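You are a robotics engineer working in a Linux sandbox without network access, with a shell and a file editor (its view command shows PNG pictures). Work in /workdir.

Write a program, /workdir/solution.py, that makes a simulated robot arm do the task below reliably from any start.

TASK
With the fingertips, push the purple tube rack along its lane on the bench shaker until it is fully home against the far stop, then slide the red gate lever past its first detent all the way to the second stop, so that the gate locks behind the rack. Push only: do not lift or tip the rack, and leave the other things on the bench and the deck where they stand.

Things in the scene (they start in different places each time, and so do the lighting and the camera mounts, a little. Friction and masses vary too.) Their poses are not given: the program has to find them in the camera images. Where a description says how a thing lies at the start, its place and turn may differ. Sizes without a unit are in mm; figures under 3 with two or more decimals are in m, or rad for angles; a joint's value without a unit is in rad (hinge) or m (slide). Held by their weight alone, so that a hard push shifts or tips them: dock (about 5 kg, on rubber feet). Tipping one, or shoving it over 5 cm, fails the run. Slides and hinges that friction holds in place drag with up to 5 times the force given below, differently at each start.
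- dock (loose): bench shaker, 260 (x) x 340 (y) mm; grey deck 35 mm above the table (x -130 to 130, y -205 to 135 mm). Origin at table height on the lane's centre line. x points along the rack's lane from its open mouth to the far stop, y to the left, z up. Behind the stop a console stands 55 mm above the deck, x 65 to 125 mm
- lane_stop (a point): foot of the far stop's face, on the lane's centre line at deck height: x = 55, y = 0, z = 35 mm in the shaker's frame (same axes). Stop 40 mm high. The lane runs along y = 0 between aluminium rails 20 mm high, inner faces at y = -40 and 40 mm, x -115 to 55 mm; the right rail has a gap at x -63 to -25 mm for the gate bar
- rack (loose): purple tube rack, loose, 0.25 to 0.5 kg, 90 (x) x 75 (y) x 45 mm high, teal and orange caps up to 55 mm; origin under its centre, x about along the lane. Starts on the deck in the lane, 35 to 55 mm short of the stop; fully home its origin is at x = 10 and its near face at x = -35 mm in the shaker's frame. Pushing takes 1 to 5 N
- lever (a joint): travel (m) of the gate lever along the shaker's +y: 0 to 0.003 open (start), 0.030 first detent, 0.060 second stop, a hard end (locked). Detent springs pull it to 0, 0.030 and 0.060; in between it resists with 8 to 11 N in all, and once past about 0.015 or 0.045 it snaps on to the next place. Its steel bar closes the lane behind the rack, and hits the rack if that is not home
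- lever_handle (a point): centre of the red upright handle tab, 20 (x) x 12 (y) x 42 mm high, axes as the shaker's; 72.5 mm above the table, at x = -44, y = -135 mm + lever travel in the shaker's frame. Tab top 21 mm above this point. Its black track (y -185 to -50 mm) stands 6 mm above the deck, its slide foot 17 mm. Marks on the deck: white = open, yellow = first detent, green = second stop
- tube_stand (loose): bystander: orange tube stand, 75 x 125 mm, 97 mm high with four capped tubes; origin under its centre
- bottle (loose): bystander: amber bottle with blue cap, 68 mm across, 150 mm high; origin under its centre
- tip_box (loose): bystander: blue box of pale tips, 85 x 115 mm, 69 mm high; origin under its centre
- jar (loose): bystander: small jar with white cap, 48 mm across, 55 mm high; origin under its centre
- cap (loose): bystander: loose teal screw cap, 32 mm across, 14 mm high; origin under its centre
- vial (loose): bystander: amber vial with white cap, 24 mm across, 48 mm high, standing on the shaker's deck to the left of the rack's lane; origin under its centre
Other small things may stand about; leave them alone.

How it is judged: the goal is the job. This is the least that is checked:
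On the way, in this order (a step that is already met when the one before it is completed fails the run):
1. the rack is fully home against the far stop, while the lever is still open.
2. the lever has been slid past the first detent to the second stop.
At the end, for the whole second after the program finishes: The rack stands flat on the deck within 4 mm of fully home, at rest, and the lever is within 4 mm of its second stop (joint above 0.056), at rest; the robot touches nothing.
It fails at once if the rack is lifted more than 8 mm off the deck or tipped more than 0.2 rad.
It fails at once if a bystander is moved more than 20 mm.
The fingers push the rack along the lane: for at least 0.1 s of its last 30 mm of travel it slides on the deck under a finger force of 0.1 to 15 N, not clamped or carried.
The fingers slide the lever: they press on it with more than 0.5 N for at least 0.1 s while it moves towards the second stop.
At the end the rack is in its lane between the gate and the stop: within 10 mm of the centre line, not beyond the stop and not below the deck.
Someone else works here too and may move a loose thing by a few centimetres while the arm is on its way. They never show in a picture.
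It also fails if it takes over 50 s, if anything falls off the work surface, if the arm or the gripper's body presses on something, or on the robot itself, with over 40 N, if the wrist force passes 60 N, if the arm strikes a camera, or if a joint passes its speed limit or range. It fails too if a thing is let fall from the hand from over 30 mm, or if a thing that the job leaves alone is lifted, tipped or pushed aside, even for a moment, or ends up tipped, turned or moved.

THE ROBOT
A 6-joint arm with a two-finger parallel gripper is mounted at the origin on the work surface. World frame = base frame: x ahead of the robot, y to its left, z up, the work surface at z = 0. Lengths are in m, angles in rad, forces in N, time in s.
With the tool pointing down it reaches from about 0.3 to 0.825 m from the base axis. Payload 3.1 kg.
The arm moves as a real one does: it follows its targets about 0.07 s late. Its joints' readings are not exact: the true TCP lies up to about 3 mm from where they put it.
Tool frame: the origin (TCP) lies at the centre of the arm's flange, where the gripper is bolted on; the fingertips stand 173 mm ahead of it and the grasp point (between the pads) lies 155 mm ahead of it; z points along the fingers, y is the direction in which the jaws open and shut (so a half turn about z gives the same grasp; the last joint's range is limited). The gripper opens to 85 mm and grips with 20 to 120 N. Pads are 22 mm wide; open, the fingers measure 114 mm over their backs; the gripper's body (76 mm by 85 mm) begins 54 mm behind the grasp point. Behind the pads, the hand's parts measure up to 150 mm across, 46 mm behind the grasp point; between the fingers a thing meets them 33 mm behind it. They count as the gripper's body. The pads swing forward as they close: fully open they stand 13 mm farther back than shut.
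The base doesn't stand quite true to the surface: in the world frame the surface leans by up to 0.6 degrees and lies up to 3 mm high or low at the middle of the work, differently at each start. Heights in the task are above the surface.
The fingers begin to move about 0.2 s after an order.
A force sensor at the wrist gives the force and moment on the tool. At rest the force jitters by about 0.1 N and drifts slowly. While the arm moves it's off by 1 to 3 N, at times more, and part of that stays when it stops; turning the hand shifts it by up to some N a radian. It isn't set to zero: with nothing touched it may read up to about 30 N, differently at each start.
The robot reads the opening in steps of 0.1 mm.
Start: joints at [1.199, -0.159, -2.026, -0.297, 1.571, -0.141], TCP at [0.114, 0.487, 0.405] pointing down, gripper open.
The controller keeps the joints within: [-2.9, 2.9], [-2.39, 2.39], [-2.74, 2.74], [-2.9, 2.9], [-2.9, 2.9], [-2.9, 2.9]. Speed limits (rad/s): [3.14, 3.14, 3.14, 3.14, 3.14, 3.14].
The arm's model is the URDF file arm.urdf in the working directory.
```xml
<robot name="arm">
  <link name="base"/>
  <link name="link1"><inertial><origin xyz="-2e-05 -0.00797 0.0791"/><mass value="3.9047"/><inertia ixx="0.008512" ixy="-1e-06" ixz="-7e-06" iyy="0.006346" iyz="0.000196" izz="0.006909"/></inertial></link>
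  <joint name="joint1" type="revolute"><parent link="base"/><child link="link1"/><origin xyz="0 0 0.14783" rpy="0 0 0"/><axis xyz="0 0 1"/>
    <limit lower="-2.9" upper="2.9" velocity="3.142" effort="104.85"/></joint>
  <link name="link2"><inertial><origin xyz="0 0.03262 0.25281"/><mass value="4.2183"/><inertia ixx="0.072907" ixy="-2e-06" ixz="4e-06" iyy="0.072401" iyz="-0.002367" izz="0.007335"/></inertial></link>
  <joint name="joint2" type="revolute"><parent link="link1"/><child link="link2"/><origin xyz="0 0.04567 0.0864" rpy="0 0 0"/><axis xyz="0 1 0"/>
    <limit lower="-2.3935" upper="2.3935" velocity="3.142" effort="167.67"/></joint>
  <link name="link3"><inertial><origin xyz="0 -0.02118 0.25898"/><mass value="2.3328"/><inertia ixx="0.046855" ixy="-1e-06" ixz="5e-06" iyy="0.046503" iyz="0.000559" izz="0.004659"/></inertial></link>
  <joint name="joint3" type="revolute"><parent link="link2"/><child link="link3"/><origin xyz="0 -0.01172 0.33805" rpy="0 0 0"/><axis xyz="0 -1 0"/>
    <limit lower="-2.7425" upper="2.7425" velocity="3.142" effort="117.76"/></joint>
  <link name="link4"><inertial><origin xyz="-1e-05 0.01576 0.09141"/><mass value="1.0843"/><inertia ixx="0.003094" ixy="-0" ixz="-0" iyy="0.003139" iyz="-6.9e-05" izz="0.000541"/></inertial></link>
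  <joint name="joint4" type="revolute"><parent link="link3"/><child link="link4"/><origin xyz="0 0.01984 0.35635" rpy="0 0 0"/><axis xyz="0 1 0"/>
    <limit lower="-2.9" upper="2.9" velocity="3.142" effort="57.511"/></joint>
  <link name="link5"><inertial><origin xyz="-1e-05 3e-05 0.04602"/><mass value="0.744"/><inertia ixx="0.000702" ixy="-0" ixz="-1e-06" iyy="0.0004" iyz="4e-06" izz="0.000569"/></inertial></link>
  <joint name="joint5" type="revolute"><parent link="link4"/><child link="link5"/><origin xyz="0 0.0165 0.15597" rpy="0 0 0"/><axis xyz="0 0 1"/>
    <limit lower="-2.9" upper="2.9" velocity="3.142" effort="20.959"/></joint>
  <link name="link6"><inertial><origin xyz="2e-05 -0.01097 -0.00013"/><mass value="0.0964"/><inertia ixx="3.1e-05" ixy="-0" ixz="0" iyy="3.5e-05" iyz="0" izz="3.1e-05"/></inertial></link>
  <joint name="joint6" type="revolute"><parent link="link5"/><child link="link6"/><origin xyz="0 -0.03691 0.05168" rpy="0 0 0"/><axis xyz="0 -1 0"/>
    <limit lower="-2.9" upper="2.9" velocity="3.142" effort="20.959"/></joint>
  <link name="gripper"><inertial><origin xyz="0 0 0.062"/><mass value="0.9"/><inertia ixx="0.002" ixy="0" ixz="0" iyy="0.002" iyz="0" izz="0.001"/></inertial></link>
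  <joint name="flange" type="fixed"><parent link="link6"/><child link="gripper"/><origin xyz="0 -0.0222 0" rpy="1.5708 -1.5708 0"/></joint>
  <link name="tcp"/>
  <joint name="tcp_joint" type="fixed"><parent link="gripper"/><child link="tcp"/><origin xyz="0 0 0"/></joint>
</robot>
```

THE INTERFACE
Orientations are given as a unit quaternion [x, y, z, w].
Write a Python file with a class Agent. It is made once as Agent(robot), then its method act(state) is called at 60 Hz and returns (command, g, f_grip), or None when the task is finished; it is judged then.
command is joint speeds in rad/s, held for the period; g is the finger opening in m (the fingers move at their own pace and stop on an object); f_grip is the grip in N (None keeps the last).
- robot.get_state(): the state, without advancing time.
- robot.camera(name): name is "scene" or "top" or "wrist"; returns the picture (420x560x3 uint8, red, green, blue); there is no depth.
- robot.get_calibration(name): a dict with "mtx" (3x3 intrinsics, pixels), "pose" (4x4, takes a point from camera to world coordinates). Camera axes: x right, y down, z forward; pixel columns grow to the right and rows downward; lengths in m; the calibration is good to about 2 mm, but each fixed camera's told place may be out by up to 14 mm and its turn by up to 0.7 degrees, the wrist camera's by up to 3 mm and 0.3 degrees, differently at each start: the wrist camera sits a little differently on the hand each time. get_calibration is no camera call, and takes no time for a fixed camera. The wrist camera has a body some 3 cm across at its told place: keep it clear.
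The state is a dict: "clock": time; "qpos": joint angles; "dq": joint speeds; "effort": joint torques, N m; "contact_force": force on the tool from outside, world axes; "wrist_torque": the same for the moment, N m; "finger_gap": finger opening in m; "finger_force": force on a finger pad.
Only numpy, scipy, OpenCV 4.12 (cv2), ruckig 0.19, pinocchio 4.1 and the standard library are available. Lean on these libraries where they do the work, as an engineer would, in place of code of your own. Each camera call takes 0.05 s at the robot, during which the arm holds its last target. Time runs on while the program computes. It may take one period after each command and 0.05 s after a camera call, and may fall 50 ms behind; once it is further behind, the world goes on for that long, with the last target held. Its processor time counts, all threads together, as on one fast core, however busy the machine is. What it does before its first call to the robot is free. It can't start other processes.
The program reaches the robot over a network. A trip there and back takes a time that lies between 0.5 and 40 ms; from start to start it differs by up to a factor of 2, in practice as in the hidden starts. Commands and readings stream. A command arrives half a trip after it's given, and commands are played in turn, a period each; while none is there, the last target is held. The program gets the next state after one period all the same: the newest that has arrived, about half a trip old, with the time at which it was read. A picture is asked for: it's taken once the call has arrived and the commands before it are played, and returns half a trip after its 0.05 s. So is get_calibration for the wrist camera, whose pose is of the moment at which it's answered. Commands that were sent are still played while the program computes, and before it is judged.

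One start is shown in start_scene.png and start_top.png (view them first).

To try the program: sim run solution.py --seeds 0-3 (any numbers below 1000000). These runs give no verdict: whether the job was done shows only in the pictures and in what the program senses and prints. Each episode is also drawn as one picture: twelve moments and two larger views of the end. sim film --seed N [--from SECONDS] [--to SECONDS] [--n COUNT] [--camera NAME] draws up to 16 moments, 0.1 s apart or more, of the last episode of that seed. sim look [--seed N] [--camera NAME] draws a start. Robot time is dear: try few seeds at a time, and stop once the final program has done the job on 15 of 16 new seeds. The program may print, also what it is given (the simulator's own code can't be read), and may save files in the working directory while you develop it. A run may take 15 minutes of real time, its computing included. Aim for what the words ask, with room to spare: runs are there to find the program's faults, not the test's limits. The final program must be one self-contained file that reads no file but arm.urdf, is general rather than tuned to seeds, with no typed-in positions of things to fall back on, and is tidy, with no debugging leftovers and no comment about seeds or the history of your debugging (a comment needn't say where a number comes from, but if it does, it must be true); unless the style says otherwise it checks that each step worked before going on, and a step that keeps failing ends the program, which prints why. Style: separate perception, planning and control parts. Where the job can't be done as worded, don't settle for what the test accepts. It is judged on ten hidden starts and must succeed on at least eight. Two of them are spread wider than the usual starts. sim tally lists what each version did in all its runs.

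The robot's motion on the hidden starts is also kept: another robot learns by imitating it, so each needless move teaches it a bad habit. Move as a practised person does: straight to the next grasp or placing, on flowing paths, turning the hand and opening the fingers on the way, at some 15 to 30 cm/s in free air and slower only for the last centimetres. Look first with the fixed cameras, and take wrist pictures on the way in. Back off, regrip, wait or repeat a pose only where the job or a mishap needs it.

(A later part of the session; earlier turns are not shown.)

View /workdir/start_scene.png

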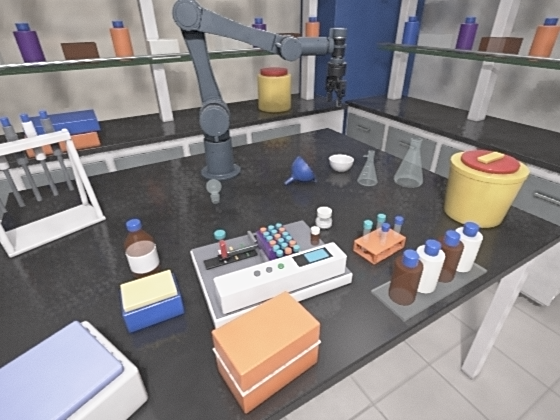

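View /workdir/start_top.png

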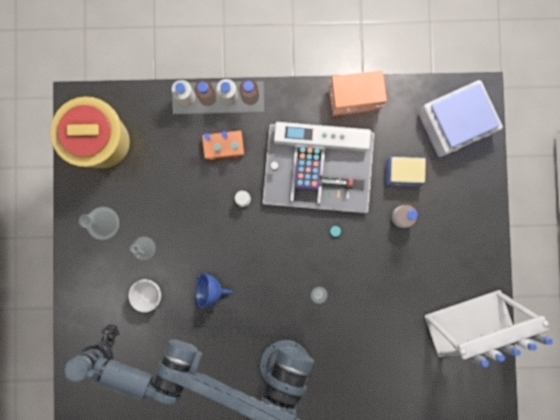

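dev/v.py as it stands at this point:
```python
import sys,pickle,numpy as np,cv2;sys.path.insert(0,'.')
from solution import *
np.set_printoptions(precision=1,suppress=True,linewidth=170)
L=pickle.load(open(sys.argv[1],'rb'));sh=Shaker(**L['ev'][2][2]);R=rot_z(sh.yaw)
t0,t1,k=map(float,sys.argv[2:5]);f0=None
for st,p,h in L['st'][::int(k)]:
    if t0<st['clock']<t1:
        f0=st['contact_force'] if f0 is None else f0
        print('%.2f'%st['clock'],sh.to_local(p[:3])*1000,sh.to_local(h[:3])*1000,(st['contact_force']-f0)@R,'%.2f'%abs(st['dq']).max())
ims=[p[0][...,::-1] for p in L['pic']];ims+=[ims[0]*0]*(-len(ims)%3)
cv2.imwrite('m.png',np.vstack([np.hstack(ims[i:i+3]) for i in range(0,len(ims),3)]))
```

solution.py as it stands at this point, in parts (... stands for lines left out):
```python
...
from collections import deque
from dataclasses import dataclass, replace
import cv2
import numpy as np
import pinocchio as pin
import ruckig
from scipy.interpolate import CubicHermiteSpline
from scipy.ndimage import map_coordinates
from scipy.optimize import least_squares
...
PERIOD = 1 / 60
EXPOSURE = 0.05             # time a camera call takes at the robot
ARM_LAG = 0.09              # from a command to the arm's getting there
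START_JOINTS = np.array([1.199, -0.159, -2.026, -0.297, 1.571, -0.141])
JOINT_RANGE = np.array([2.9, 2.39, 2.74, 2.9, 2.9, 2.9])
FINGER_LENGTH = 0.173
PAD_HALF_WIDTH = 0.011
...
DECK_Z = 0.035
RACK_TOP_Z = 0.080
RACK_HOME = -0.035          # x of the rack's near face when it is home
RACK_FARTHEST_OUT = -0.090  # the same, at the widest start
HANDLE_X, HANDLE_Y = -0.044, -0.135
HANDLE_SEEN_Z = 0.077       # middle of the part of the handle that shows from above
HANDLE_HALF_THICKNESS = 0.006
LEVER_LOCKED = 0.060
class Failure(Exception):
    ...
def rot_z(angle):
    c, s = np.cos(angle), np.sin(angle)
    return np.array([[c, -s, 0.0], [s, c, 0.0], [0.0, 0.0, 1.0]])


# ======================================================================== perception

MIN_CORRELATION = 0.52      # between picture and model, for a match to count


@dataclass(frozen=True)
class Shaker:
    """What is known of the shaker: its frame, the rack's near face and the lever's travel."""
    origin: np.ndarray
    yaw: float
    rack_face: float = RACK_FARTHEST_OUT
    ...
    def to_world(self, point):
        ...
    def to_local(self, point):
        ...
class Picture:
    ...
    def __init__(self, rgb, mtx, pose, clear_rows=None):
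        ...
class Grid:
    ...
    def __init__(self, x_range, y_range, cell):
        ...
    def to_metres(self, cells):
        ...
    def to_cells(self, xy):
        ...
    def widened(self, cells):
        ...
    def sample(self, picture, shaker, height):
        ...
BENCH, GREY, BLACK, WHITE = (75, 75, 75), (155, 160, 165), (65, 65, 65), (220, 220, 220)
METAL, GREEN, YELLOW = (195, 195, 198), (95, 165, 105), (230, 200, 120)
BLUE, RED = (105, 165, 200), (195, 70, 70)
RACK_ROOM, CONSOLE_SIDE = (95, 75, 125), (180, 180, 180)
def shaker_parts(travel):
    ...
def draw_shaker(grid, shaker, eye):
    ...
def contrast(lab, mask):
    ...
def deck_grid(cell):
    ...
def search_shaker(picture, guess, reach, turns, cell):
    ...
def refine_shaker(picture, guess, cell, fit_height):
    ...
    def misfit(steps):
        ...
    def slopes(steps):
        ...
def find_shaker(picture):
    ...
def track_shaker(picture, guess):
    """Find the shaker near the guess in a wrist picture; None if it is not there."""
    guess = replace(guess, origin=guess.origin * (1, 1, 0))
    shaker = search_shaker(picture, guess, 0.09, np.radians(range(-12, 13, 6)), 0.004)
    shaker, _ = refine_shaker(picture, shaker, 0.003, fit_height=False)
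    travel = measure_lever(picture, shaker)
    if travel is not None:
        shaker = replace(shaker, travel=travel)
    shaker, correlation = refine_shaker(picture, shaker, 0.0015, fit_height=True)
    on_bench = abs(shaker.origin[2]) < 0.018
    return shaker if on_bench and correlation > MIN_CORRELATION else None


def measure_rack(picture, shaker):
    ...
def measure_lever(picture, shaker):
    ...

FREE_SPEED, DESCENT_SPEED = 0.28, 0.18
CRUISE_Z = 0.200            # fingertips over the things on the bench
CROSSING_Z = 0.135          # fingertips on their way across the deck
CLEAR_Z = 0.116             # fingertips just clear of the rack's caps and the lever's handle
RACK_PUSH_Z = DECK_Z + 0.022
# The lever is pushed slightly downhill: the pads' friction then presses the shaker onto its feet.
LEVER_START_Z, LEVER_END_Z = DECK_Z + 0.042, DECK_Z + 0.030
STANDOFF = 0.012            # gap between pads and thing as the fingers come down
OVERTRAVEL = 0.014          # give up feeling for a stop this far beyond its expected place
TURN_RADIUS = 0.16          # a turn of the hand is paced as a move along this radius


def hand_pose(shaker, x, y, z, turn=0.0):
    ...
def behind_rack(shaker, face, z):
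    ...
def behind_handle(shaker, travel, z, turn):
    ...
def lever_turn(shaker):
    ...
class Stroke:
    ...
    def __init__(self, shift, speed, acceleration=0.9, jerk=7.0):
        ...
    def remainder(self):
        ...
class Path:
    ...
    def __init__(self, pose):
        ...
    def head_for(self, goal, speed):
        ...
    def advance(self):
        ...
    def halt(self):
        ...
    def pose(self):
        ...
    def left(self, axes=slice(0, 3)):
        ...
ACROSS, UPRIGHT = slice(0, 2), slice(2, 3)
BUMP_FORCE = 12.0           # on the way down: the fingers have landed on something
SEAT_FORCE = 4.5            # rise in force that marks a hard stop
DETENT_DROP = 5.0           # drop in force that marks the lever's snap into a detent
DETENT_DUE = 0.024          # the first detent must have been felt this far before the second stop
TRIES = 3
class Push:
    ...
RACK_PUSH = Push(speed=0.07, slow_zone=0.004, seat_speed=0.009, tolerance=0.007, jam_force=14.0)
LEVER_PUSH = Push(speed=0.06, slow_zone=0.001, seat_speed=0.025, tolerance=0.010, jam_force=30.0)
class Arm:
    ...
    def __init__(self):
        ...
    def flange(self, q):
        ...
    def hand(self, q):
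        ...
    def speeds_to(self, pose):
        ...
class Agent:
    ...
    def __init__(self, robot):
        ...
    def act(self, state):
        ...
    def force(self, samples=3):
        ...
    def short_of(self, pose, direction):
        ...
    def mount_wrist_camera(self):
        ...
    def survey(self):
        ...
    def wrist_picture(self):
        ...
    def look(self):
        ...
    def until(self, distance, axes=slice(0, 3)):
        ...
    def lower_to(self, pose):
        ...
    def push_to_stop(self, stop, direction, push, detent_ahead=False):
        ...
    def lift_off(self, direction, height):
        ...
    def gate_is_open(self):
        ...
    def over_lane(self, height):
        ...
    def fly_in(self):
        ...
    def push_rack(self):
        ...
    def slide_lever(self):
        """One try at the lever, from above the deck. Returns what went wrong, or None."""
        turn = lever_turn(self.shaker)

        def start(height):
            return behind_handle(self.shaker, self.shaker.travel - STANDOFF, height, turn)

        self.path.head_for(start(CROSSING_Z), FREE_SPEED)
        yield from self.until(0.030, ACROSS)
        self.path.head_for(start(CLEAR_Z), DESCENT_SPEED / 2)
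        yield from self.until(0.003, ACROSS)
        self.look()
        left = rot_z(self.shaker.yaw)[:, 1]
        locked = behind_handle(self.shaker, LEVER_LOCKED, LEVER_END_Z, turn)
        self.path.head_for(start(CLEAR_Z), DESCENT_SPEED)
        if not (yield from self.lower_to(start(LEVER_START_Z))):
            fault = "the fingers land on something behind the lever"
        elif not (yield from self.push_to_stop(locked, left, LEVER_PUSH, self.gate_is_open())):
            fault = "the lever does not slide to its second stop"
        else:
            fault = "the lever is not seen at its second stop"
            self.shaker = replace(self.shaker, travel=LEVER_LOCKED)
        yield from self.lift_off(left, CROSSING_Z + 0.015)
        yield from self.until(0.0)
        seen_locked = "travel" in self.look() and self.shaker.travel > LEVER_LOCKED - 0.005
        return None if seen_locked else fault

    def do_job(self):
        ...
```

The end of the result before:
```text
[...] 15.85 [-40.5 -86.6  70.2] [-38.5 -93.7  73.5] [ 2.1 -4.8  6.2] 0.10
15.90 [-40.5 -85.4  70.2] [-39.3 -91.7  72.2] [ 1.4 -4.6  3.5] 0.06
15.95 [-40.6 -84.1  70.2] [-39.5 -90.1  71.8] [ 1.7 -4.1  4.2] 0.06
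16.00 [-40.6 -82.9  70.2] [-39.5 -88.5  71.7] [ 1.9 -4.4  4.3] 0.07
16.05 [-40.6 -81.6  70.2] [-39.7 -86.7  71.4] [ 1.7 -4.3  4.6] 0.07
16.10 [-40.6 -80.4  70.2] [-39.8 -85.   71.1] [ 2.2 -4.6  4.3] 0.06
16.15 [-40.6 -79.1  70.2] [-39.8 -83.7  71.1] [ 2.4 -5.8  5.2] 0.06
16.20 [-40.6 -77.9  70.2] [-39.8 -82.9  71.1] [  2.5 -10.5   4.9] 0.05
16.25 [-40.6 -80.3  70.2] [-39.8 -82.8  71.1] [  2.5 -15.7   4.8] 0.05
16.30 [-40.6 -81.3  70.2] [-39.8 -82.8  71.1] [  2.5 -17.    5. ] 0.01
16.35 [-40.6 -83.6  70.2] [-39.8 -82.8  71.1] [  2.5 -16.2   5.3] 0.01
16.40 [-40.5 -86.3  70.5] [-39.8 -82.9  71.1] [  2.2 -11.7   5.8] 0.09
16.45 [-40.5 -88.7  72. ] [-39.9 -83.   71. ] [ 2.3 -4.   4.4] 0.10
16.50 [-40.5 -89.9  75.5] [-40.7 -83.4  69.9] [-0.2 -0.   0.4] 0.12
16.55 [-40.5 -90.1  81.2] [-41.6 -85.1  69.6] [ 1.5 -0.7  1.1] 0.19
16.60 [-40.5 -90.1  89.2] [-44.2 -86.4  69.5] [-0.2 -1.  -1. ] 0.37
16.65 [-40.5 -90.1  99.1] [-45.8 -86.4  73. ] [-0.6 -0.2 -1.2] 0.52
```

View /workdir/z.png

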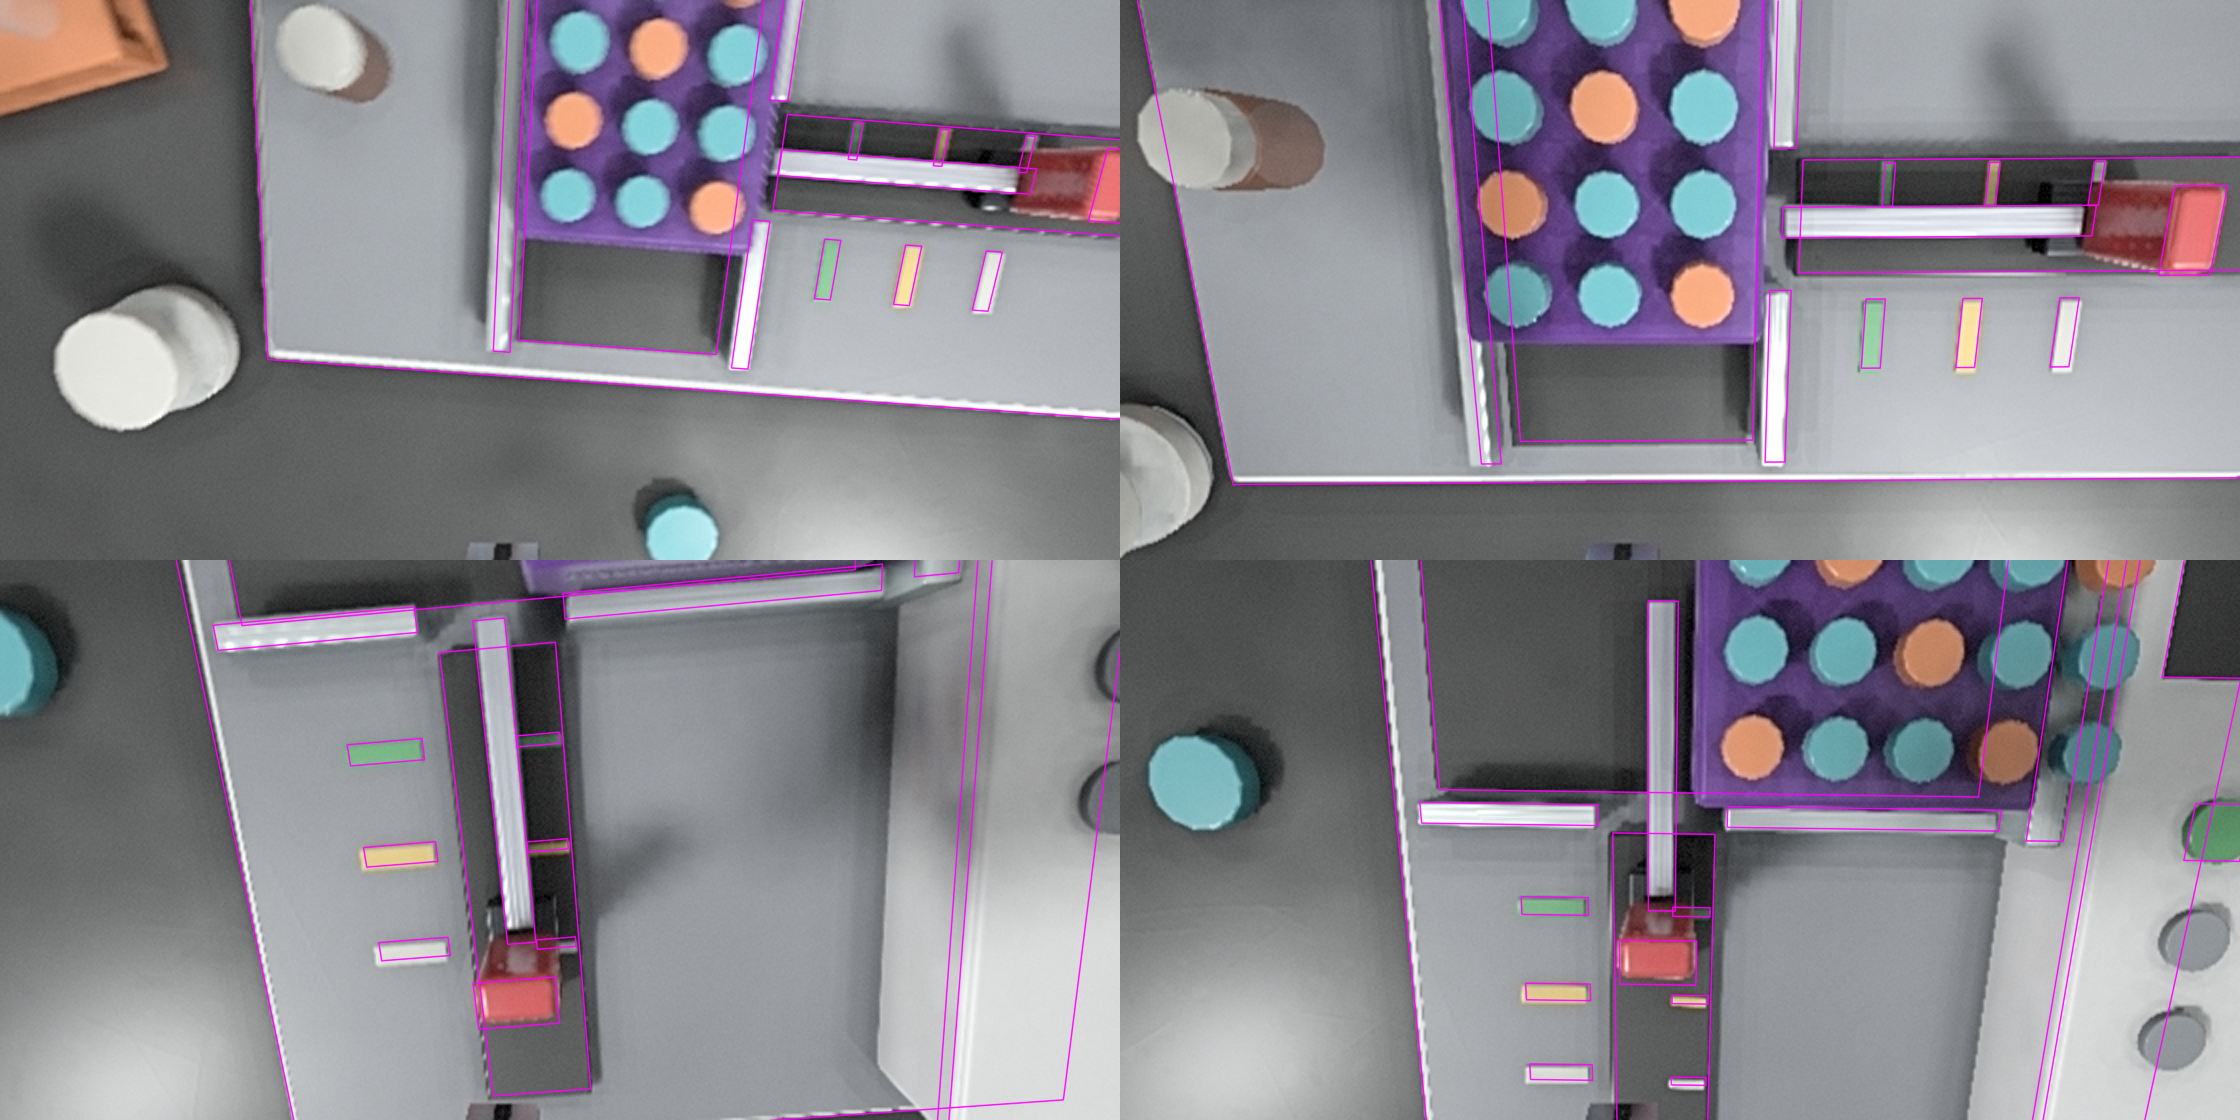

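```bash
cd /workdir; python - <<'E'
s=open('solution.py').read()
def rep(a,b):
    global s
    assert s.count(a)==1,a
    s=s.replace(a,b)
rep("DECK_Z + 0.042, DECK_Z + 0.030","DECK_Z + 0.044, DECK_Z + 0.028")
rep("    if travel is not None:\n        shaker = replace(shaker, travel=travel)","    if travel is not None and abs(travel - shaker.travel) > LEVER_READING_ERROR:\n        shaker = replace(shaker, travel=travel)")
rep("for a match to count\n","for a match to count\nLEVER_READING_ERROR = 0.008\n")
rep('''        seen_locked = "travel" in self.look() and self.shaker.travel > LEVER_LOCKED - 0.005
        return None if seen_locked else fault
''','''        if "travel" in self.look() and self.shaker.travel > LEVER_LOCKED - LEVER_READING_ERROR:
            return None
        return fault
''')
open('solution.py','w').write(s)
E
cat > dev/mock.py <<'E'
import sys,io,contextlib,itertools;sys.path.insert(0,'.')
from solution import *
class M(Agent):
    def mount_wrist_camera(s):pass
    def survey(s):s.shaker=s.true
    def look(s):return {'rack_face','travel'}
    def push_to_stop(s,stop,d,p,x=False):
        s.path.head_for(stop,p.speed);yield from s.until(0);return True
bad=0;mx=0
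for x,y,w in itertools.product([.40,.46,.55,.68,.75],[-.25,0,.25],[-.7,-.35,0,.35,.7]):
    a=M(None);a.true=Shaker(np.array([x,y,0]),w);v=0;Q=[];o=io.StringIO()
    with contextlib.redirect_stdout(o):
        while (r:=a.act({'qpos':a.arm.target,'contact_force':np.zeros(3)})) is not None:v=max(v,abs(r[0]).max());Q.append(a.arm.target)
    mx=max(mx,v)
    if 'Done' not in o.getvalue() or v>2.5 or lever_turn(a.true)<0:print(x,y,w,round(v,2),np.abs(Q).max(0).round(2),lever_turn(a.true),o.getvalue().strip())
print(mx)
E
python dev/mock.py; sed -n '/^# =* planning/,$p' solution.py; awk 'length>100' solution.py
```

```text
0.4 -0.25 0.35 1.67 [1.2  1.33 2.54 0.92 1.57 1.31] -1.5707963267948966 Done: the rack is home and the gate is locked.
0.4 -0.25 0.7 1.76 [1.2  1.3  2.53 0.92 1.57 1.66] -1.5707963267948966 Done: the rack is home and the gate is locked.
0.4 0 -0.7 0.9 [1.2  0.87 2.72 0.47 1.57 0.71] 1.5707963267948966 Stopped: the path leaves the arm's reach.
0.4 0 -0.35 0.99 [1.2  1.   2.72 0.3  1.57 0.24] 1.5707963267948966 Stopped: the path leaves the arm's reach.
0.4 0 0 1.05 [1.2  1.09 2.72 0.3  1.57 0.25] 1.5707963267948966 Stopped: the path leaves the arm's reach.
0.4 0 0.35 1.07 [1.2  1.11 2.72 0.3  1.57 0.72] 1.5707963267948966 Stopped: the path leaves the arm's reach.
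0.4 0 0.7 1.05 [1.2  1.08 2.72 0.47 1.57 1.15] 1.5707963267948966 Stopped: the path leaves the arm's reach.
0.4 0.25 -0.7 2.05 [1.2  0.85 2.72 0.92 1.57 1.34] 1.5707963267948966 Stopped: the path leaves the arm's reach.
0.4 0.25 -0.35 2.22 [1.2  0.72 2.72 0.92 1.57 1.09] 1.5707963267948966 Stopped: the path leaves the arm's reach.
0.46 -0.25 0.7 1.74 [1.2  1.15 2.51 0.9  1.57 1.56] -1.5707963267948966 Done: the rack is home and the gate is locked.
0.46 0 -0.7 2.27 [1.2  0.67 2.72 0.92 1.57 1.38] 1.5707963267948966 Stopped: the path leaves the arm's reach.
0.46 0 0 1.05 [1.2  0.87 2.72 0.78 1.57 0.21] 1.5707963267948966 Stopped: the path leaves the arm's reach.
0.55 -0.25 0.7 1.71 [1.2  0.95 2.47 0.83 1.57 1.43] -1.5707963267948966 Done: the rack is home and the gate is locked.
0.68 -0.25 0.7 1.7 [1.2  1.07 2.39 0.68 1.57 1.3 ] -1.5707963267948966 Done: the rack is home and the gate is locked.
0.75 -0.25 0.7 2.63 [1.2  1.2  2.35 0.58 1.57 1.25] -1.5707963267948966 Stopped: the path leaves the arm's reach.
2.6310607386365703
# ======================================================================== planning
# A hand pose is (x, y, z, yaw) of the point between the shut fingertips, fingers pointing down.
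# Both pushes are made with the leading edges of the pads, on the side of the wrist camera.

FREE_SPEED, DESCENT_SPEED = 0.28, 0.18
CRUISE_Z = 0.200            # fingertips over the things on the bench
CROSSING_Z = 0.135          # fingertips on their way across the deck
CLEAR_Z = 0.116             # fingertips just clear of the rack's caps and the lever's handle
RACK_PUSH_Z = DECK_Z + 0.022
# The lever is pushed slightly downhill: the pads' friction then presses the shaker onto its feet.
LEVER_START_Z, LEVER_END_Z = DECK_Z + 0.044, DECK_Z + 0.028
STANDOFF = 0.012            # gap between pads and thing as the fingers come down
OVERTRAVEL = 0.014          # give up feeling for a stop this far beyond its expected place
TURN_RADIUS = 0.16          # a turn of the hand is paced as a move along this radius


def hand_pose(shaker, x, y, z, turn=0.0):
    """Heights are taken from the nominal bench, which is surer than a height seen in a picture."""
    return np.array([*shaker.to_world([x, y, 0.0])[:2], z, shaker.yaw + turn])


def behind_rack(shaker, face, z):
    """The pose, on the lane's centre line, in which the pads lead at x = face."""
    return hand_pose(shaker, face - PAD_HALF_WIDTH, 0.0, z)


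def behind_handle(shaker, travel, z, turn):
    """The pose in which the pads meet the handle when the lever is at this travel."""
    y = HANDLE_Y + travel - HANDLE_HALF_THICKNESS - PAD_HALF_WIDTH
    return hand_pose(shaker, HANDLE_X, y, z, turn)


def lever_turn(shaker):
    """The quarter turn that points the pads' edges at the lever: to the left if the wrist can."""
    handle = shaker.to_world([HANDLE_X, HANDLE_Y, 0.0])
    last_joint = np.arctan2(handle[1], handle[0]) - shaker.yaw - np.pi / 2
    return np.pi / 2 if last_joint > 0.25 - JOINT_RANGE[5] else -np.pi / 2


class Stroke:
    """A straight, jerk-limited move from rest to rest."""

    def __init__(self, shift, speed, acceleration=0.9, jerk=7.0):
        self.shift, self.time = shift, 0.0
        self.length = max(np.linalg.norm(shift[:3]), TURN_RADIUS * abs(shift[3]), 1e-6)
        request, self.profile = ruckig.InputParameter(1), ruckig.Trajectory(1)
        request.current_position, request.target_position = [0.0], [self.length]
        request.max_velocity, request.max_acceleration = [speed], [acceleration]
        request.max_jerk = [jerk]
        ruckig.Ruckig(1).calculate(request, self.profile)

    def remainder(self):
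        done = self.profile.at_time(min(self.time, self.profile.duration))[0][0]
        return self.shift * (1 - done / self.length)


class Path:
    """The sum of strokes: one added before the last has ended rounds off the corner between them."""

    def __init__(self, pose):
        self.goal, self.strokes, self.velocity = pose, [], np.zeros(4)

    def head_for(self, goal, speed):
        self.strokes.append(Stroke(goal - self.goal, speed))
        self.goal = goal

    def advance(self):
        before = self.pose()
        for stroke in self.strokes:
            stroke.time += PERIOD
        self.velocity = (self.pose() - before) / PERIOD
        self.strokes = [s for s in self.strokes if s.time < s.profile.duration]

    def halt(self):
        """Stop on a touch, and quickly take back the lead that the path has over the arm."""
        lead = self.velocity * ARM_LAG
        self.goal = self.pose() - lead
        self.strokes = [Stroke(-lead, FREE_SPEED, acceleration=5.0, jerk=400.0)]

    def pose(self):
        return self.goal - sum(stroke.remainder() for stroke in self.strokes)

    def left(self, axes=slice(0, 3)):
        """The distance still to go along these axes."""
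        return np.linalg.norm((self.goal - self.pose())[axes])


ACROSS, UPRIGHT = slice(0, 2), slice(2, 3)


# ======================================================================== control

BUMP_FORCE = 12.0           # on the way down: the fingers have landed on something
SEAT_FORCE = 4.5            # rise in force that marks a hard stop
DETENT_DROP = 5.0           # drop in force that marks the lever's snap into a detent
DETENT_DUE = 0.024          # the first detent must have been felt this far before the second stop
TRIES = 3


@dataclass(frozen=True)
class Push:
    """How a thing is pushed to its stop."""
    speed: float
    slow_zone: float        # slow down this far before the stop
    seat_speed: float
    tolerance: float        # how far before its expected place the stop may be felt
    jam_force: float


RACK_PUSH = Push(speed=0.07, slow_zone=0.004, seat_speed=0.009, tolerance=0.007, jam_force=14.0)
LEVER_PUSH = Push(speed=0.06, slow_zone=0.001, seat_speed=0.025, tolerance=0.010, jam_force=30.0)


class Arm:
    """Kinematics, and the joint speeds that take the arm's target to a hand pose."""

    def __init__(self):
        self.model = pin.buildModelFromUrdf("arm.urdf")
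        self.data = self.model.createData()
        self.frame = self.model.getFrameId("tcp")
        self.target = START_JOINTS.copy()

    def flange(self, q):
        pin.framesForwardKinematics(self.model, self.data, np.asarray(q))
        return self.data.oMf[self.frame].homogeneous

    def hand(self, q):
        flange = self.flange(q)
        tip = flange[:3, 3] + FINGER_LENGTH * flange[:3, 2]
        return np.array([*tip, np.arctan2(flange[1, 0], flange[0, 0])])

    def speeds_to(self, pose):
        position = pose[:3] + (0.0, 0.0, FINGER_LENGTH)
        rotation = rot_z(pose[3]) @ np.diag([1.0, -1.0, -1.0])
        q = self.target
        for _ in range(3):
            flange = self.flange(q)
            error = np.r_[position - flange[:3, 3], pin.log3(rotation @ flange[:3, :3].T)]
            jacobian = pin.computeFrameJacobian(self.model, self.data, q, self.frame,
                                                pin.LOCAL_WORLD_ALIGNED)
            q = q + np.linalg.solve(jacobian, error)
        speeds = (q - self.target) / PERIOD
        if np.any(np.abs(q) > JOINT_RANGE - 0.02) or np.abs(speeds).max() > 2.9:
            raise Failure("the path leaves the arm's reach")
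        self.target = q
        return speeds


class Agent:
    """Runs the job as a generator that is stepped once each control period."""

    def __init__(self, robot):
        self.robot = robot
        self.arm = Arm()
        self.path = Path(self.arm.hand(self.arm.target))
        self.forces = deque(maxlen=15)
        self.state = self.shaker = None
        self.wrist_mtx = self.wrist_mount = self.clear_rows = None
        self.job = self.do_job()

    def act(self, state):
        self.state = state
        self.forces.append(state["contact_force"])
        try:
            next(self.job)
            self.path.advance()
            return self.arm.speeds_to(self.path.pose()), 0.0, 40.0
        except StopIteration:
            print("Done: the rack is home and the gate is locked.")
        except Failure as failure:
            print(f"Stopped: {failure}.")
        return None

    # ---- senses

    def force(self, samples=3):
        """The median of the last wrist force readings, which drops their spikes."""
        return np.median(list(self.forces)[-samples:], axis=0)

    def short_of(self, pose, direction):
        """How far the fingertips still are from the pose along the direction, by the joints."""
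        return (pose - self.arm.hand(self.state["qpos"]))[:3] @ direction

    def mount_wrist_camera(self):
        """With the arm at rest, learn where the camera sits and from which row it sees the hand."""
        calibration = self.robot.get_calibration("wrist")
        self.wrist_mtx = calibration["mtx"]
        self.wrist_mount = np.linalg.inv(self.arm.flange(self.state["qpos"])) @ calibration["pose"]
        tip = np.linalg.inv(self.wrist_mount) @ (PAD_HALF_WIDTH, 0.0, FINGER_LENGTH, 1.0)
        self.clear_rows = int((self.wrist_mtx @ tip[:3] / tip[2])[1]) - 8

    def survey(self):
        """Find the shaker with the camera overhead."""
        calibration = self.robot.get_calibration("top")
        for _ in range(TRIES):
            picture = Picture(self.robot.camera("top"), calibration["mtx"], calibration["pose"])
            self.shaker = find_shaker(picture)
            if self.shaker:
                return
        raise Failure("the top camera does not show the shaker")

    def wrist_picture(self):
        """A picture on the move, posed by the joint readings from before and after it."""
        before = self.robot.get_state()
        rgb = self.robot.camera("wrist")
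        after = self.robot.get_state()
        times, q, dq = ([before[key], after[key]] for key in ("clock", "qpos", "dq"))
        joints = CubicHermiteSpline(times, q, dq)(max(times[0], times[1] - EXPOSURE))
        pose = self.arm.flange(joints) @ self.wrist_mount
        return Picture(rgb, self.wrist_mtx, pose, self.clear_rows)

    def look(self):
        """Update what is known from a wrist picture. Returns the names of the things it showed."""
        picture = self.wrist_picture()
        shaker = track_shaker(picture, self.shaker)
        if shaker is None:
            return set()
        readings = {"rack_face": measure_rack(picture, shaker),
                    "travel": measure_lever(picture, shaker)}
        readings = {name: value for name, value in readings.items() if value is not None}
        self.shaker = replace(shaker, **readings)
        return set(readings)

    # ---- moves

    def until(self, distance, axes=slice(0, 3)):
        """Follow the path until no more than this distance is left along the axes."""
        while self.path.left(axes) > distance:
            yield

    def lower_to(self, pose):
        """Bring the fingertips down behind a thing. False if they land on something."""
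        yield from self.until(0.012, ACROSS)
        rest = self.force(15)
        self.path.head_for(pose, DESCENT_SPEED)
        while self.path.left(UPRIGHT) > 0.004:
            if (self.force() - rest)[2] > BUMP_FORCE:
                self.path.halt()
                return False
            yield
        return True

    def push_to_stop(self, stop, direction, push, detent_ahead=False):
        """Push on to the pose `stop`, the last of it slowly. True if a hard stop is felt there.

        A detent that does not come means a jam: pushing on would shove the whole shaker.
        """
        along, rest = np.r_[direction, 0.0], self.force(15)
        self.path.head_for(stop - push.slow_zone * along, push.speed)
        seating, most, least = False, 0.0, np.inf
        while self.path.left() > 0:
            if not seating and self.path.left() < 0.001:
                self.path.head_for(stop + OVERTRAVEL * along, push.seat_speed)
                seating = True
            load, steady_load = ((rest - self.force(samples)) @ direction for samples in (3, 7))
            short = self.short_of(stop, direction)
            most = max(most, steady_load)
            if steady_load < most - DETENT_DROP:
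                detent_ahead = False
            if short < push.tolerance:
                least = min(least, steady_load)
            if load > min(least + SEAT_FORCE, push.jam_force) or (detent_ahead and short < DETENT_DUE):
                self.path.halt()
                return short < push.tolerance
            yield
        return False

    def lift_off(self, direction, height):
        """Ease back from what was pushed and rise; returns while the hand is still rising."""
        self.path.head_for(self.path.goal - 0.010 * np.r_[direction, 0.0], DESCENT_SPEED)
        yield from self.until(0.008)
        raised = self.path.goal.copy()
        raised[2] = height
        self.path.head_for(raised, FREE_SPEED)

    # ---- the job

    def gate_is_open(self):
        return self.shaker.travel < LEVER_LOCKED / 4

    def over_lane(self, height):
        face = min(self.shaker.rack_face, RACK_FARTHEST_OUT + 0.005)
        return behind_rack(self.shaker, face - STANDOFF, height)

    def fly_in(self):
        """Cross the bench and start down towards the lane, with a first wrist picture on the way."""
        self.path.head_for(self.over_lane(CRUISE_Z), FREE_SPEED)
        yield from self.until(0.11, ACROSS)
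        self.path.head_for(self.over_lane(CLEAR_Z), DESCENT_SPEED / 2)
        yield from self.until(0.025, ACROSS)
        self.look()

    def push_rack(self):
        """One try at the rack, from above the lane. Returns what went wrong, or None."""
        self.path.head_for(self.over_lane(CLEAR_Z), DESCENT_SPEED)
        yield from self.until(0.010)
        if "rack_face" not in self.look():
            self.path.head_for(self.over_lane(CRUISE_Z), DESCENT_SPEED)
            yield from self.until(0.0)
            self.look()
            return "the wrist camera does not show the rack in its lane"
        if not self.gate_is_open():
            raise Failure("the gate is not open")
        forward = rot_z(self.shaker.yaw)[:, 0]
        self.path.head_for(self.over_lane(CLEAR_Z), DESCENT_SPEED)
        if not (yield from self.lower_to(self.over_lane(RACK_PUSH_Z))):
            fault = "the fingers land on something in the lane"
        elif not (yield from self.push_to_stop(behind_rack(self.shaker, RACK_HOME, RACK_PUSH_Z),
                                               forward, RACK_PUSH)):
            fault = "the rack does not come home"
        else:
            fault = None
        yield from self.lift_off(forward, CROSSING_Z)
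        yield from self.until(0.055 if fault is None else 0.020, UPRIGHT)
        return fault

    def slide_lever(self):
        """One try at the lever, from above the deck. Returns what went wrong, or None."""
        turn = lever_turn(self.shaker)

        def start(height):
            return behind_handle(self.shaker, self.shaker.travel - STANDOFF, height, turn)

        self.path.head_for(start(CROSSING_Z), FREE_SPEED)
        yield from self.until(0.030, ACROSS)
        self.path.head_for(start(CLEAR_Z), DESCENT_SPEED / 2)
        yield from self.until(0.003, ACROSS)
        self.look()
        left = rot_z(self.shaker.yaw)[:, 1]
        locked = behind_handle(self.shaker, LEVER_LOCKED, LEVER_END_Z, turn)
        self.path.head_for(start(CLEAR_Z), DESCENT_SPEED)
        if not (yield from self.lower_to(start(LEVER_START_Z))):
            fault = "the fingers land on something behind the lever"
        elif not (yield from self.push_to_stop(locked, left, LEVER_PUSH, self.gate_is_open())):
            fault = "the lever does not slide to its second stop"
        else:
            fault = "the lever is not seen at its second stop"
            self.shaker = replace(self.shaker, travel=LEVER_LOCKED)
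        yield from self.lift_off(left, CROSSING_Z + 0.015)
        yield from self.until(0.0)
        if "travel" in self.look() and self.shaker.travel > LEVER_LOCKED - LEVER_READING_ERROR:
            return None
        return fault

    def do_job(self):
        self.mount_wrist_camera()
        self.survey()
        yield from self.fly_in()
        for _ in range(TRIES):
            fault = None
            if self.gate_is_open():     # also after a failed slide: the bar may have met the rack
                fault = yield from self.push_rack()
            if fault is None:
                fault = yield from self.slide_lever()
            if fault is None:
                return
            print(f"Mishap: {fault}.")
        raise Failure(fault)
    """Fit place, turn and perhaps height closely. Returns the shaker and the match's correlation."""
        """Seen less drawn contrast along the model's edges, the shaker shifted, turned and raised."""
    """The sum of strokes: one added before the last has ended rounds off the corner between them."""
            if load > min(least + SEAT_FORCE, push.jam_force) or (detent_ahead and short < DETENT_DUE):
        """Cross the bench and start down towards the lane, with a first wrist picture on the way."""
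```

```bash
cd /workdir; cat > dev/r.py <<'E'
import sys;sys.path.insert(0,'.')
from solution import *
from scipy.spatial.transform import Rotation as Ro
A=Arm()
def ik(p,tilt,q):
    R=Ro.from_euler('y',tilt).as_matrix()@np.diag([1,-1,-1.]);pos=p-R[:,2]*.173
    for i in range(40):
        T=A.flange(q);e=np.r_[pos-T[:3,3],pin.log3(R@T[:3,:3].T)]
        d=np.linalg.solve(pin.computeFrameJacobian(A.model,A.data,q,A.frame,pin.LOCAL_WORLD_ALIGNED),e);q=q+d*min(1,.2/(abs(d).max()+1e-9))
    return q
for tilt in (-20,-10,0,5,10,15,20):
  row=[]
  for z in (.057,.08,.116,.15,.2,.23):
    q=np.array([0,.1,-2.1,-.6,1.57,0])
    for r in np.arange(.45,.2,-.002):
        q2=ik(np.array([r,0,z]),np.radians(tilt),q)
        if abs(q2[2])>2.70:break
        q=q2
    row.append((round(float(r),3),round(float(q[1]),2)))
  print(tilt,row)
E
python dev/r.py; python - <<'E'
import pickle,glob,numpy as np
for f in glob.glob('/workdir/data/run*'):
    L=pickle.load(open(f,'rb'));print(L['ev'][2][2]['origin'].round(3),np.abs([s[0]['qpos'] for s in L['st']]).max(0).round(2))
E
```

```text
-20 [(0.432, 0.3), (0.434, 0.14), (0.432, -0.09), (0.42, -0.33), (0.384, -0.73), (0.332, -1.14)]
-10 [(0.404, 0.01), (0.398, -0.15), (0.384, -0.41), (0.36, -0.68), (0.202, -1.78), (0.202, -1.67)]
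0 [(0.356, -0.26), (0.346, -0.42), (0.316, -0.73), (0.256, -1.2), (0.202, -1.46), (0.202, -1.39)]
5 [(0.328, -0.38), (0.314, -0.55), (0.274, -0.91), (0.202, -1.42), (0.202, -1.32), (0.202, -1.27)]
10 [(0.296, -0.5), (0.278, -0.69), (0.222, -1.13), (0.202, -1.26), (0.202, -1.19), (0.202, -1.15)]
15 [(0.264, -0.6), (0.24, -0.82), (0.202, -1.12), (0.202, -1.11), (0.202, -1.07), (0.202, -1.04)]
20 [(0.23, -0.69), (0.202, -0.94), (0.202, -0.97), (0.202, -0.97), (0.202, -0.95), (0.202, -0.93)]
[ 0.519 -0.033 -0.005] [1.2  0.71 2.54 0.92 1.58 1.98]
[ 0.535  0.078 -0.006] [1.2  0.5  2.46 0.92 1.58 1.73]
[ 0.62  -0.009 -0.005] [1.2  0.52 2.31 0.88 1.58 2.11]
[ 0.532 -0.015 -0.001] [1.2  0.7  2.5  0.92 1.58 2.  ]
[ 0.482  0.121 -0.006] [1.2  0.63 2.62 0.95 1.58 2.06]
[ 0.5   -0.072 -0.005] [1.2  0.86 2.59 0.92 1.58 1.99]
[ 0.594 -0.025 -0.009] [1.2  0.52 2.31 0.93 1.58 1.83]
[ 0.631  0.133 -0.009] [1.2  0.45 2.17 0.87 1.58 1.54]
[ 0.552 -0.092 -0.005] [1.2  0.69 2.4  0.93 1.58 1.95]
[ 0.52   0.027 -0.007] [1.2  0.65 2.55 0.92 1.58 1.89]
[ 0.498  0.008 -0.005] [1.2  0.78 2.6  0.92 1.58 2.2 ]
```

```bash
cd /workdir; python - <<'E'
s=open('solution.py').read()
def rep(a,b):
    global s
    assert s.count(a)==1,a
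    s=s.replace(a,b)
rep('''class Stroke:''','''def hand_rotation(pose):
    """The tool's rotation: upright, but leaning outwards where the elbow would fold too tightly."""
    room = np.hypot(np.hypot(pose[0], pose[1]) - WRIST_OFFSET, pose[2])
    softness = 0.003
    lean = LEAN_PER_METRE * softness * np.logaddexp(0.0, (ELBOW_ROOM - room) / softness)
    axis = rot_z(np.arctan2(pose[1], pose[0]))[:, 1]
    return pin.exp3(lean * axis) @ rot_z(pose[3]) @ np.diag([1.0, -1.0, -1.0])


class Stroke:''')
rep("along this radius\n","""along this radius
WRIST_OFFSET = 0.208        # with the hand upright, joint 4 is this much nearer the base than it
ELBOW_ROOM = 0.183          # distance from shoulder to joint 4 below which the hand leans
LEAN_PER_METRE = 3.6
""")
rep('''        position = pose[:3] + (0.0, 0.0, FINGER_LENGTH)
        rotation = rot_z(pose[3]) @ np.diag([1.0, -1.0, -1.0])
''','''        rotation = hand_rotation(pose)
        position = pose[:3] - FINGER_LENGTH * rotation[:, 2]
''')
rep("Fit place, turn and perhaps height closely. Returns the shaker and the match's correlation.","Fit place, turn and perhaps height closely. Returns the shaker and the correlation.")
rep("Seen less drawn contrast along the model's edges, the shaker shifted, turned and raised.","Seen less drawn contrast along the edges, with the shaker shifted, turned and raised.")
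rep("one added before the last has ended rounds off the corner between them.","one added before the last has ended rounds off their corner.")
rep("with a first wrist picture on the way","with a wrist picture on the way")
rep("""            if load > min(least + SEAT_FORCE, push.jam_force) or (detent_ahead and short < DETENT_DUE):
""","""            jammed = load > push.jam_force or (detent_ahead and short < DETENT_DUE)
            if jammed or load > least + SEAT_FORCE:
""")
rep("ACROSS, UPRIGHT = slice(0, 2), slice(2, 3)\n\n\n","")
rep("class Path:","ACROSS, UPRIGHT, IN_ALL = slice(0, 2), slice(2, 3), slice(0, 3)\n\n\nclass Path:")
s=s.replace("axes=slice(0, 3)","axes=IN_ALL")
rep("""    def over_lane(self, height):
""","""    def over_lane(self, height):
        \"\"\"The pose behind the rack, leaving room for nearly the widest start whatever was seen.\"\"\"
""")
open('solution.py','w').write(s)
E
sed -i 's/v>2.5 or lever_turn(a.true)<0/v>2.4 or np.abs(Q).max(0)[2]>2.62/' dev/mock.py; python dev/mock.py; awk 'length>100' solution.py
(sed 's/^ELBOW_ROOM = 0.183/ELBOW_ROOM = 0.235/' solution.py; cat dev/wrap.py) > dev/leaning.py; sim run dev/leaning.py --seeds 8;  python dev/v.py data/run_4983803.pkl 3.2 6 5
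```

```text
0.4 -0.25 -0.7 2.19 [1.2  1.19 2.63 0.92 1.57 1.96] 1.5707963267948966 Done: the rack is home and the gate is locked.
0.4 -0.25 -0.35 2.11 [1.2  1.28 2.63 0.92 1.57 2.27] 1.5707963267948966 Done: the rack is home and the gate is locked.
0.4 -0.25 0 2.0 [1.2  1.33 2.63 0.92 1.57 2.56] 1.5707963267948966 Done: the rack is home and the gate is locked.
0.4 0 -0.7 2.35 [1.2  0.87 2.63 0.78 1.57 1.45] 1.5707963267948966 Done: the rack is home and the gate is locked.
0.4 0 -0.35 2.31 [1.2  1.   2.63 0.72 1.57 1.86] 1.5707963267948966 Done: the rack is home and the gate is locked.
0.4 0 0 2.24 [1.2  1.09 2.63 0.81 1.57 2.18] 1.5707963267948966 Done: the rack is home and the gate is locked.
0.4 0 0.35 2.11 [1.2  1.11 2.63 0.88 1.57 2.47] 1.5707963267948966 Done: the rack is home and the gate is locked.
0.4 0 0.7 1.96 [1.2  1.08 2.63 0.89 1.57 2.73] 1.5707963267948966 Done: the rack is home and the gate is locked.
0.4 0.25 -0.7 2.04 [1.2  0.76 2.63 0.92 1.57 1.34] 1.5707963267948966 Done: the rack is home and the gate is locked.
0.4 0.25 -0.35 2.22 [1.2  0.7  2.63 0.92 1.57 1.08] 1.5707963267948966 Done: the rack is home and the gate is locked.
0.4 0.25 0 2.25 [1.2  0.53 2.63 0.92 1.57 1.53] 1.5707963267948966 Done: the rack is home and the gate is locked.
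0.4 0.25 0.35 2.2 [1.2  0.61 2.63 0.92 1.57 1.9 ] 1.5707963267948966 Done: the rack is home and the gate is locked.
0.4 0.25 0.7 2.13 [1.2  0.64 2.63 0.92 1.57 2.22] 1.5707963267948966 Done: the rack is home and the gate is locked.
0.46 0 -0.7 2.27 [1.2  0.67 2.63 0.92 1.57 1.37] 1.5707963267948966 Done: the rack is home and the gate is locked.
0.46 0 -0.35 2.23 [1.2  0.79 2.63 0.92 1.57 1.77] 1.5707963267948966 Done: the rack is home and the gate is locked.
0.46 0 0 2.18 [1.2  0.87 2.63 0.92 1.57 2.1 ] 1.5707963267948966 Done: the rack is home and the gate is locked.
0.46 0 0.35 2.08 [1.2  0.91 2.63 0.92 1.57 2.4 ] 1.5707963267948966 Done: the rack is home and the gate is locked.
0.46 0 0.7 1.95 [1.2  0.89 2.63 0.92 1.57 2.68] 1.5707963267948966 Done: the rack is home and the gate is locked.
0.46 0.25 -0.7 2.03 [1.2  0.53 2.63 0.9  1.57 1.27] 1.5707963267948966 Done: the rack is home and the gate is locked.
0.75 -0.25 0.7 2.63 [1.2  1.2  2.35 0.58 1.57 1.25] -1.5707963267948966 Stopped: the path leaves the arm's reach.
2.6310607386365703
seed 8: ran (11.78 s, 0.22 s of it while the program computed)
  peaks (forces smoothed over 0.04 s; joint_speed as a share of its limit): {'wrist_N': 22.22, 'joint_speed': 0.65}
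  printed:
    top o=[498.4  -0.8   0. ] yaw=0.138 face=-90.0 tr=0.0 0.82
    look t=2.47 True o=[498.6   7.3  -2.2] yaw=0.142 face=-74.0 tr=0.0 0.81 0.055
    look t=3.18 True o=[497.8   8.3  -5.3] yaw=0.145 face=-73.5 tr=0.0 0.79 0.046
    push 3.78-5.55 True short -1.9
    look t=7.17 True o=[494.7   5.6  -5.6] yaw=0.162 face=-73.5 tr=-1.1 0.76 0.05
    push 7.67-9.43 True short -4.4
    look t=10.32 True o=[498.4   8.7  -1.8] yaw=0.150 face=-36.5 tr=58.6 0.79 0.06
    Done: the rack is home and the gate is locked.
    data/run_4983803.pkl
seed 8 drawn, picture: /workdir/pics/film_18_8.png
1 run
3.35 [-107.8   -0.2  121.7] [-107.4   -2.1  130. ] [0. 0. 0.] 0.14
3.43 [-108.    -0.   114.3] [-108.5   -0.9  123.1] [-1.1  0.8 -2. ] 0.27
3.52 [-108.    -0.   102.6] [-108.9   -0.2  115.9] [-0.4  0.3 -1.3] 0.35
3.60 [-108.    -0.    87.9] [-109.4    0.2  105.1] [ 0.1  0.7 -0. ] 0.53
3.68 [-108.    -0.    74.3] [-110.1    0.5   90.6] [ 0.5  0.4 -1.2] 0.63
3.77 [-108.    -0.    65.5] [-110.6    0.7   76.1] [-0.2 -0.4 -1.8] 0.57
3.85 [-107.3   -0.    62.5] [-110.8    0.7   65.6] [ 0.8 -0.4 -2.6] 0.34
3.93 [-103.3   -0.    62.3] [-110.1    0.5   61. ] [ 0.1  0.1 -2.3] 0.18
4.02 [-97.5  -0.   62.3] [-106.2   -0.1   61. ] [-0.2  0.7 -1.2] 0.34
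4.10 [-91.7   0.   62.3] [-100.2   -0.9   61.8] [-0.3  0.5 -1.9] 0.41
4.18 [-85.8  -0.   62.3] [-93.7  -1.1  62.4] [-0.1  0.3 -1.5] 0.43
4.27 [-80.    0.   62.3] [-87.2  -1.3  63. ] [-0.1  0.2 -1.9] 0.44
4.35 [-74.2  -0.   62.3] [-81.3  -1.9  63.2] [-1.7  0.9 -2. ] 0.42
4.43 [-68.3  -0.   62.3] [-75.1  -2.   63.5] [-0.7 -0.2 -2.1] 0.44
4.52 [-62.5   0.   62.3] [-69.5  -2.   63.3] [-1.1  0.2 -1.6] 0.41
4.60 [-56.7   0.   62.3] [-65.1  -1.6  62.1] [-1.1  0.1  0.6] 0.28
4.68 [-51.6   0.   62.3] [-61.6  -0.4  59.9] [-2.2  0.6 -0.6] 0.20
4.77 [-49.9  -0.   62.3] [-55.6  -0.2  60.2] [-0.5  0.5 -2.6] 0.17
4.85 [-49.1  -0.   62.3] [-51.8  -0.2  61. ] [-0.2  0.4 -1.8] 0.06
4.93 [-48.4   0.   62.3] [-50.5  -0.1  61.2] [-0.9  0.4 -2.2] 0.03
5.02 [-47.6   0.   62.3] [-49.4  -0.   61.5] [-1.   0.2 -2.3] 0.03
5.10 [-46.9   0.   62.3] [-48.4  -0.   61.7] [-1.   0.3 -2.3] 0.03
5.18 [-46.1   0.   62.3] [-47.5  -0.   61.9] [-1.   0.2 -2.3] 0.03
5.27 [-45.4   0.   62.3] [-46.6  -0.   62. ] [-1.   0.4 -2.3] 0.03
5.35 [-44.6   0.   62.3] [-45.8  -0.1  62.1] [-1.1  0.1 -2.5] 0.03
5.43 [-43.9   0.   62.3] [-44.9  -0.1  62.1] [-1.1  0.1 -2.3] 0.03
5.52 [-43.1   0.   62.3] [-44.1  -0.   62.2] [-2.6  0.9 -1.7] 0.02
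5.60 [-44.1   0.   62.3] [-44.  -0.  62.] [-17.7   2.8  11.4] 0.01
5.68 [-47.2   0.   62.3] [-43.9  -0.   62. ] [-18.1   2.7  11.8] 0.00
5.77 [-51.6   0.   63.5] [-44.2   0.1  62.3] [-0.2  0.1 -3. ] 0.07
5.85 [-53.7   0.   69.3] [-46.8   0.6  63.8] [-0.2  0.4 -2. ] 0.21
5.93 [-53.8   0.   81.3] [-50.7   0.9  67.4] [-0.6  0.1 -2.4] 0.38
```

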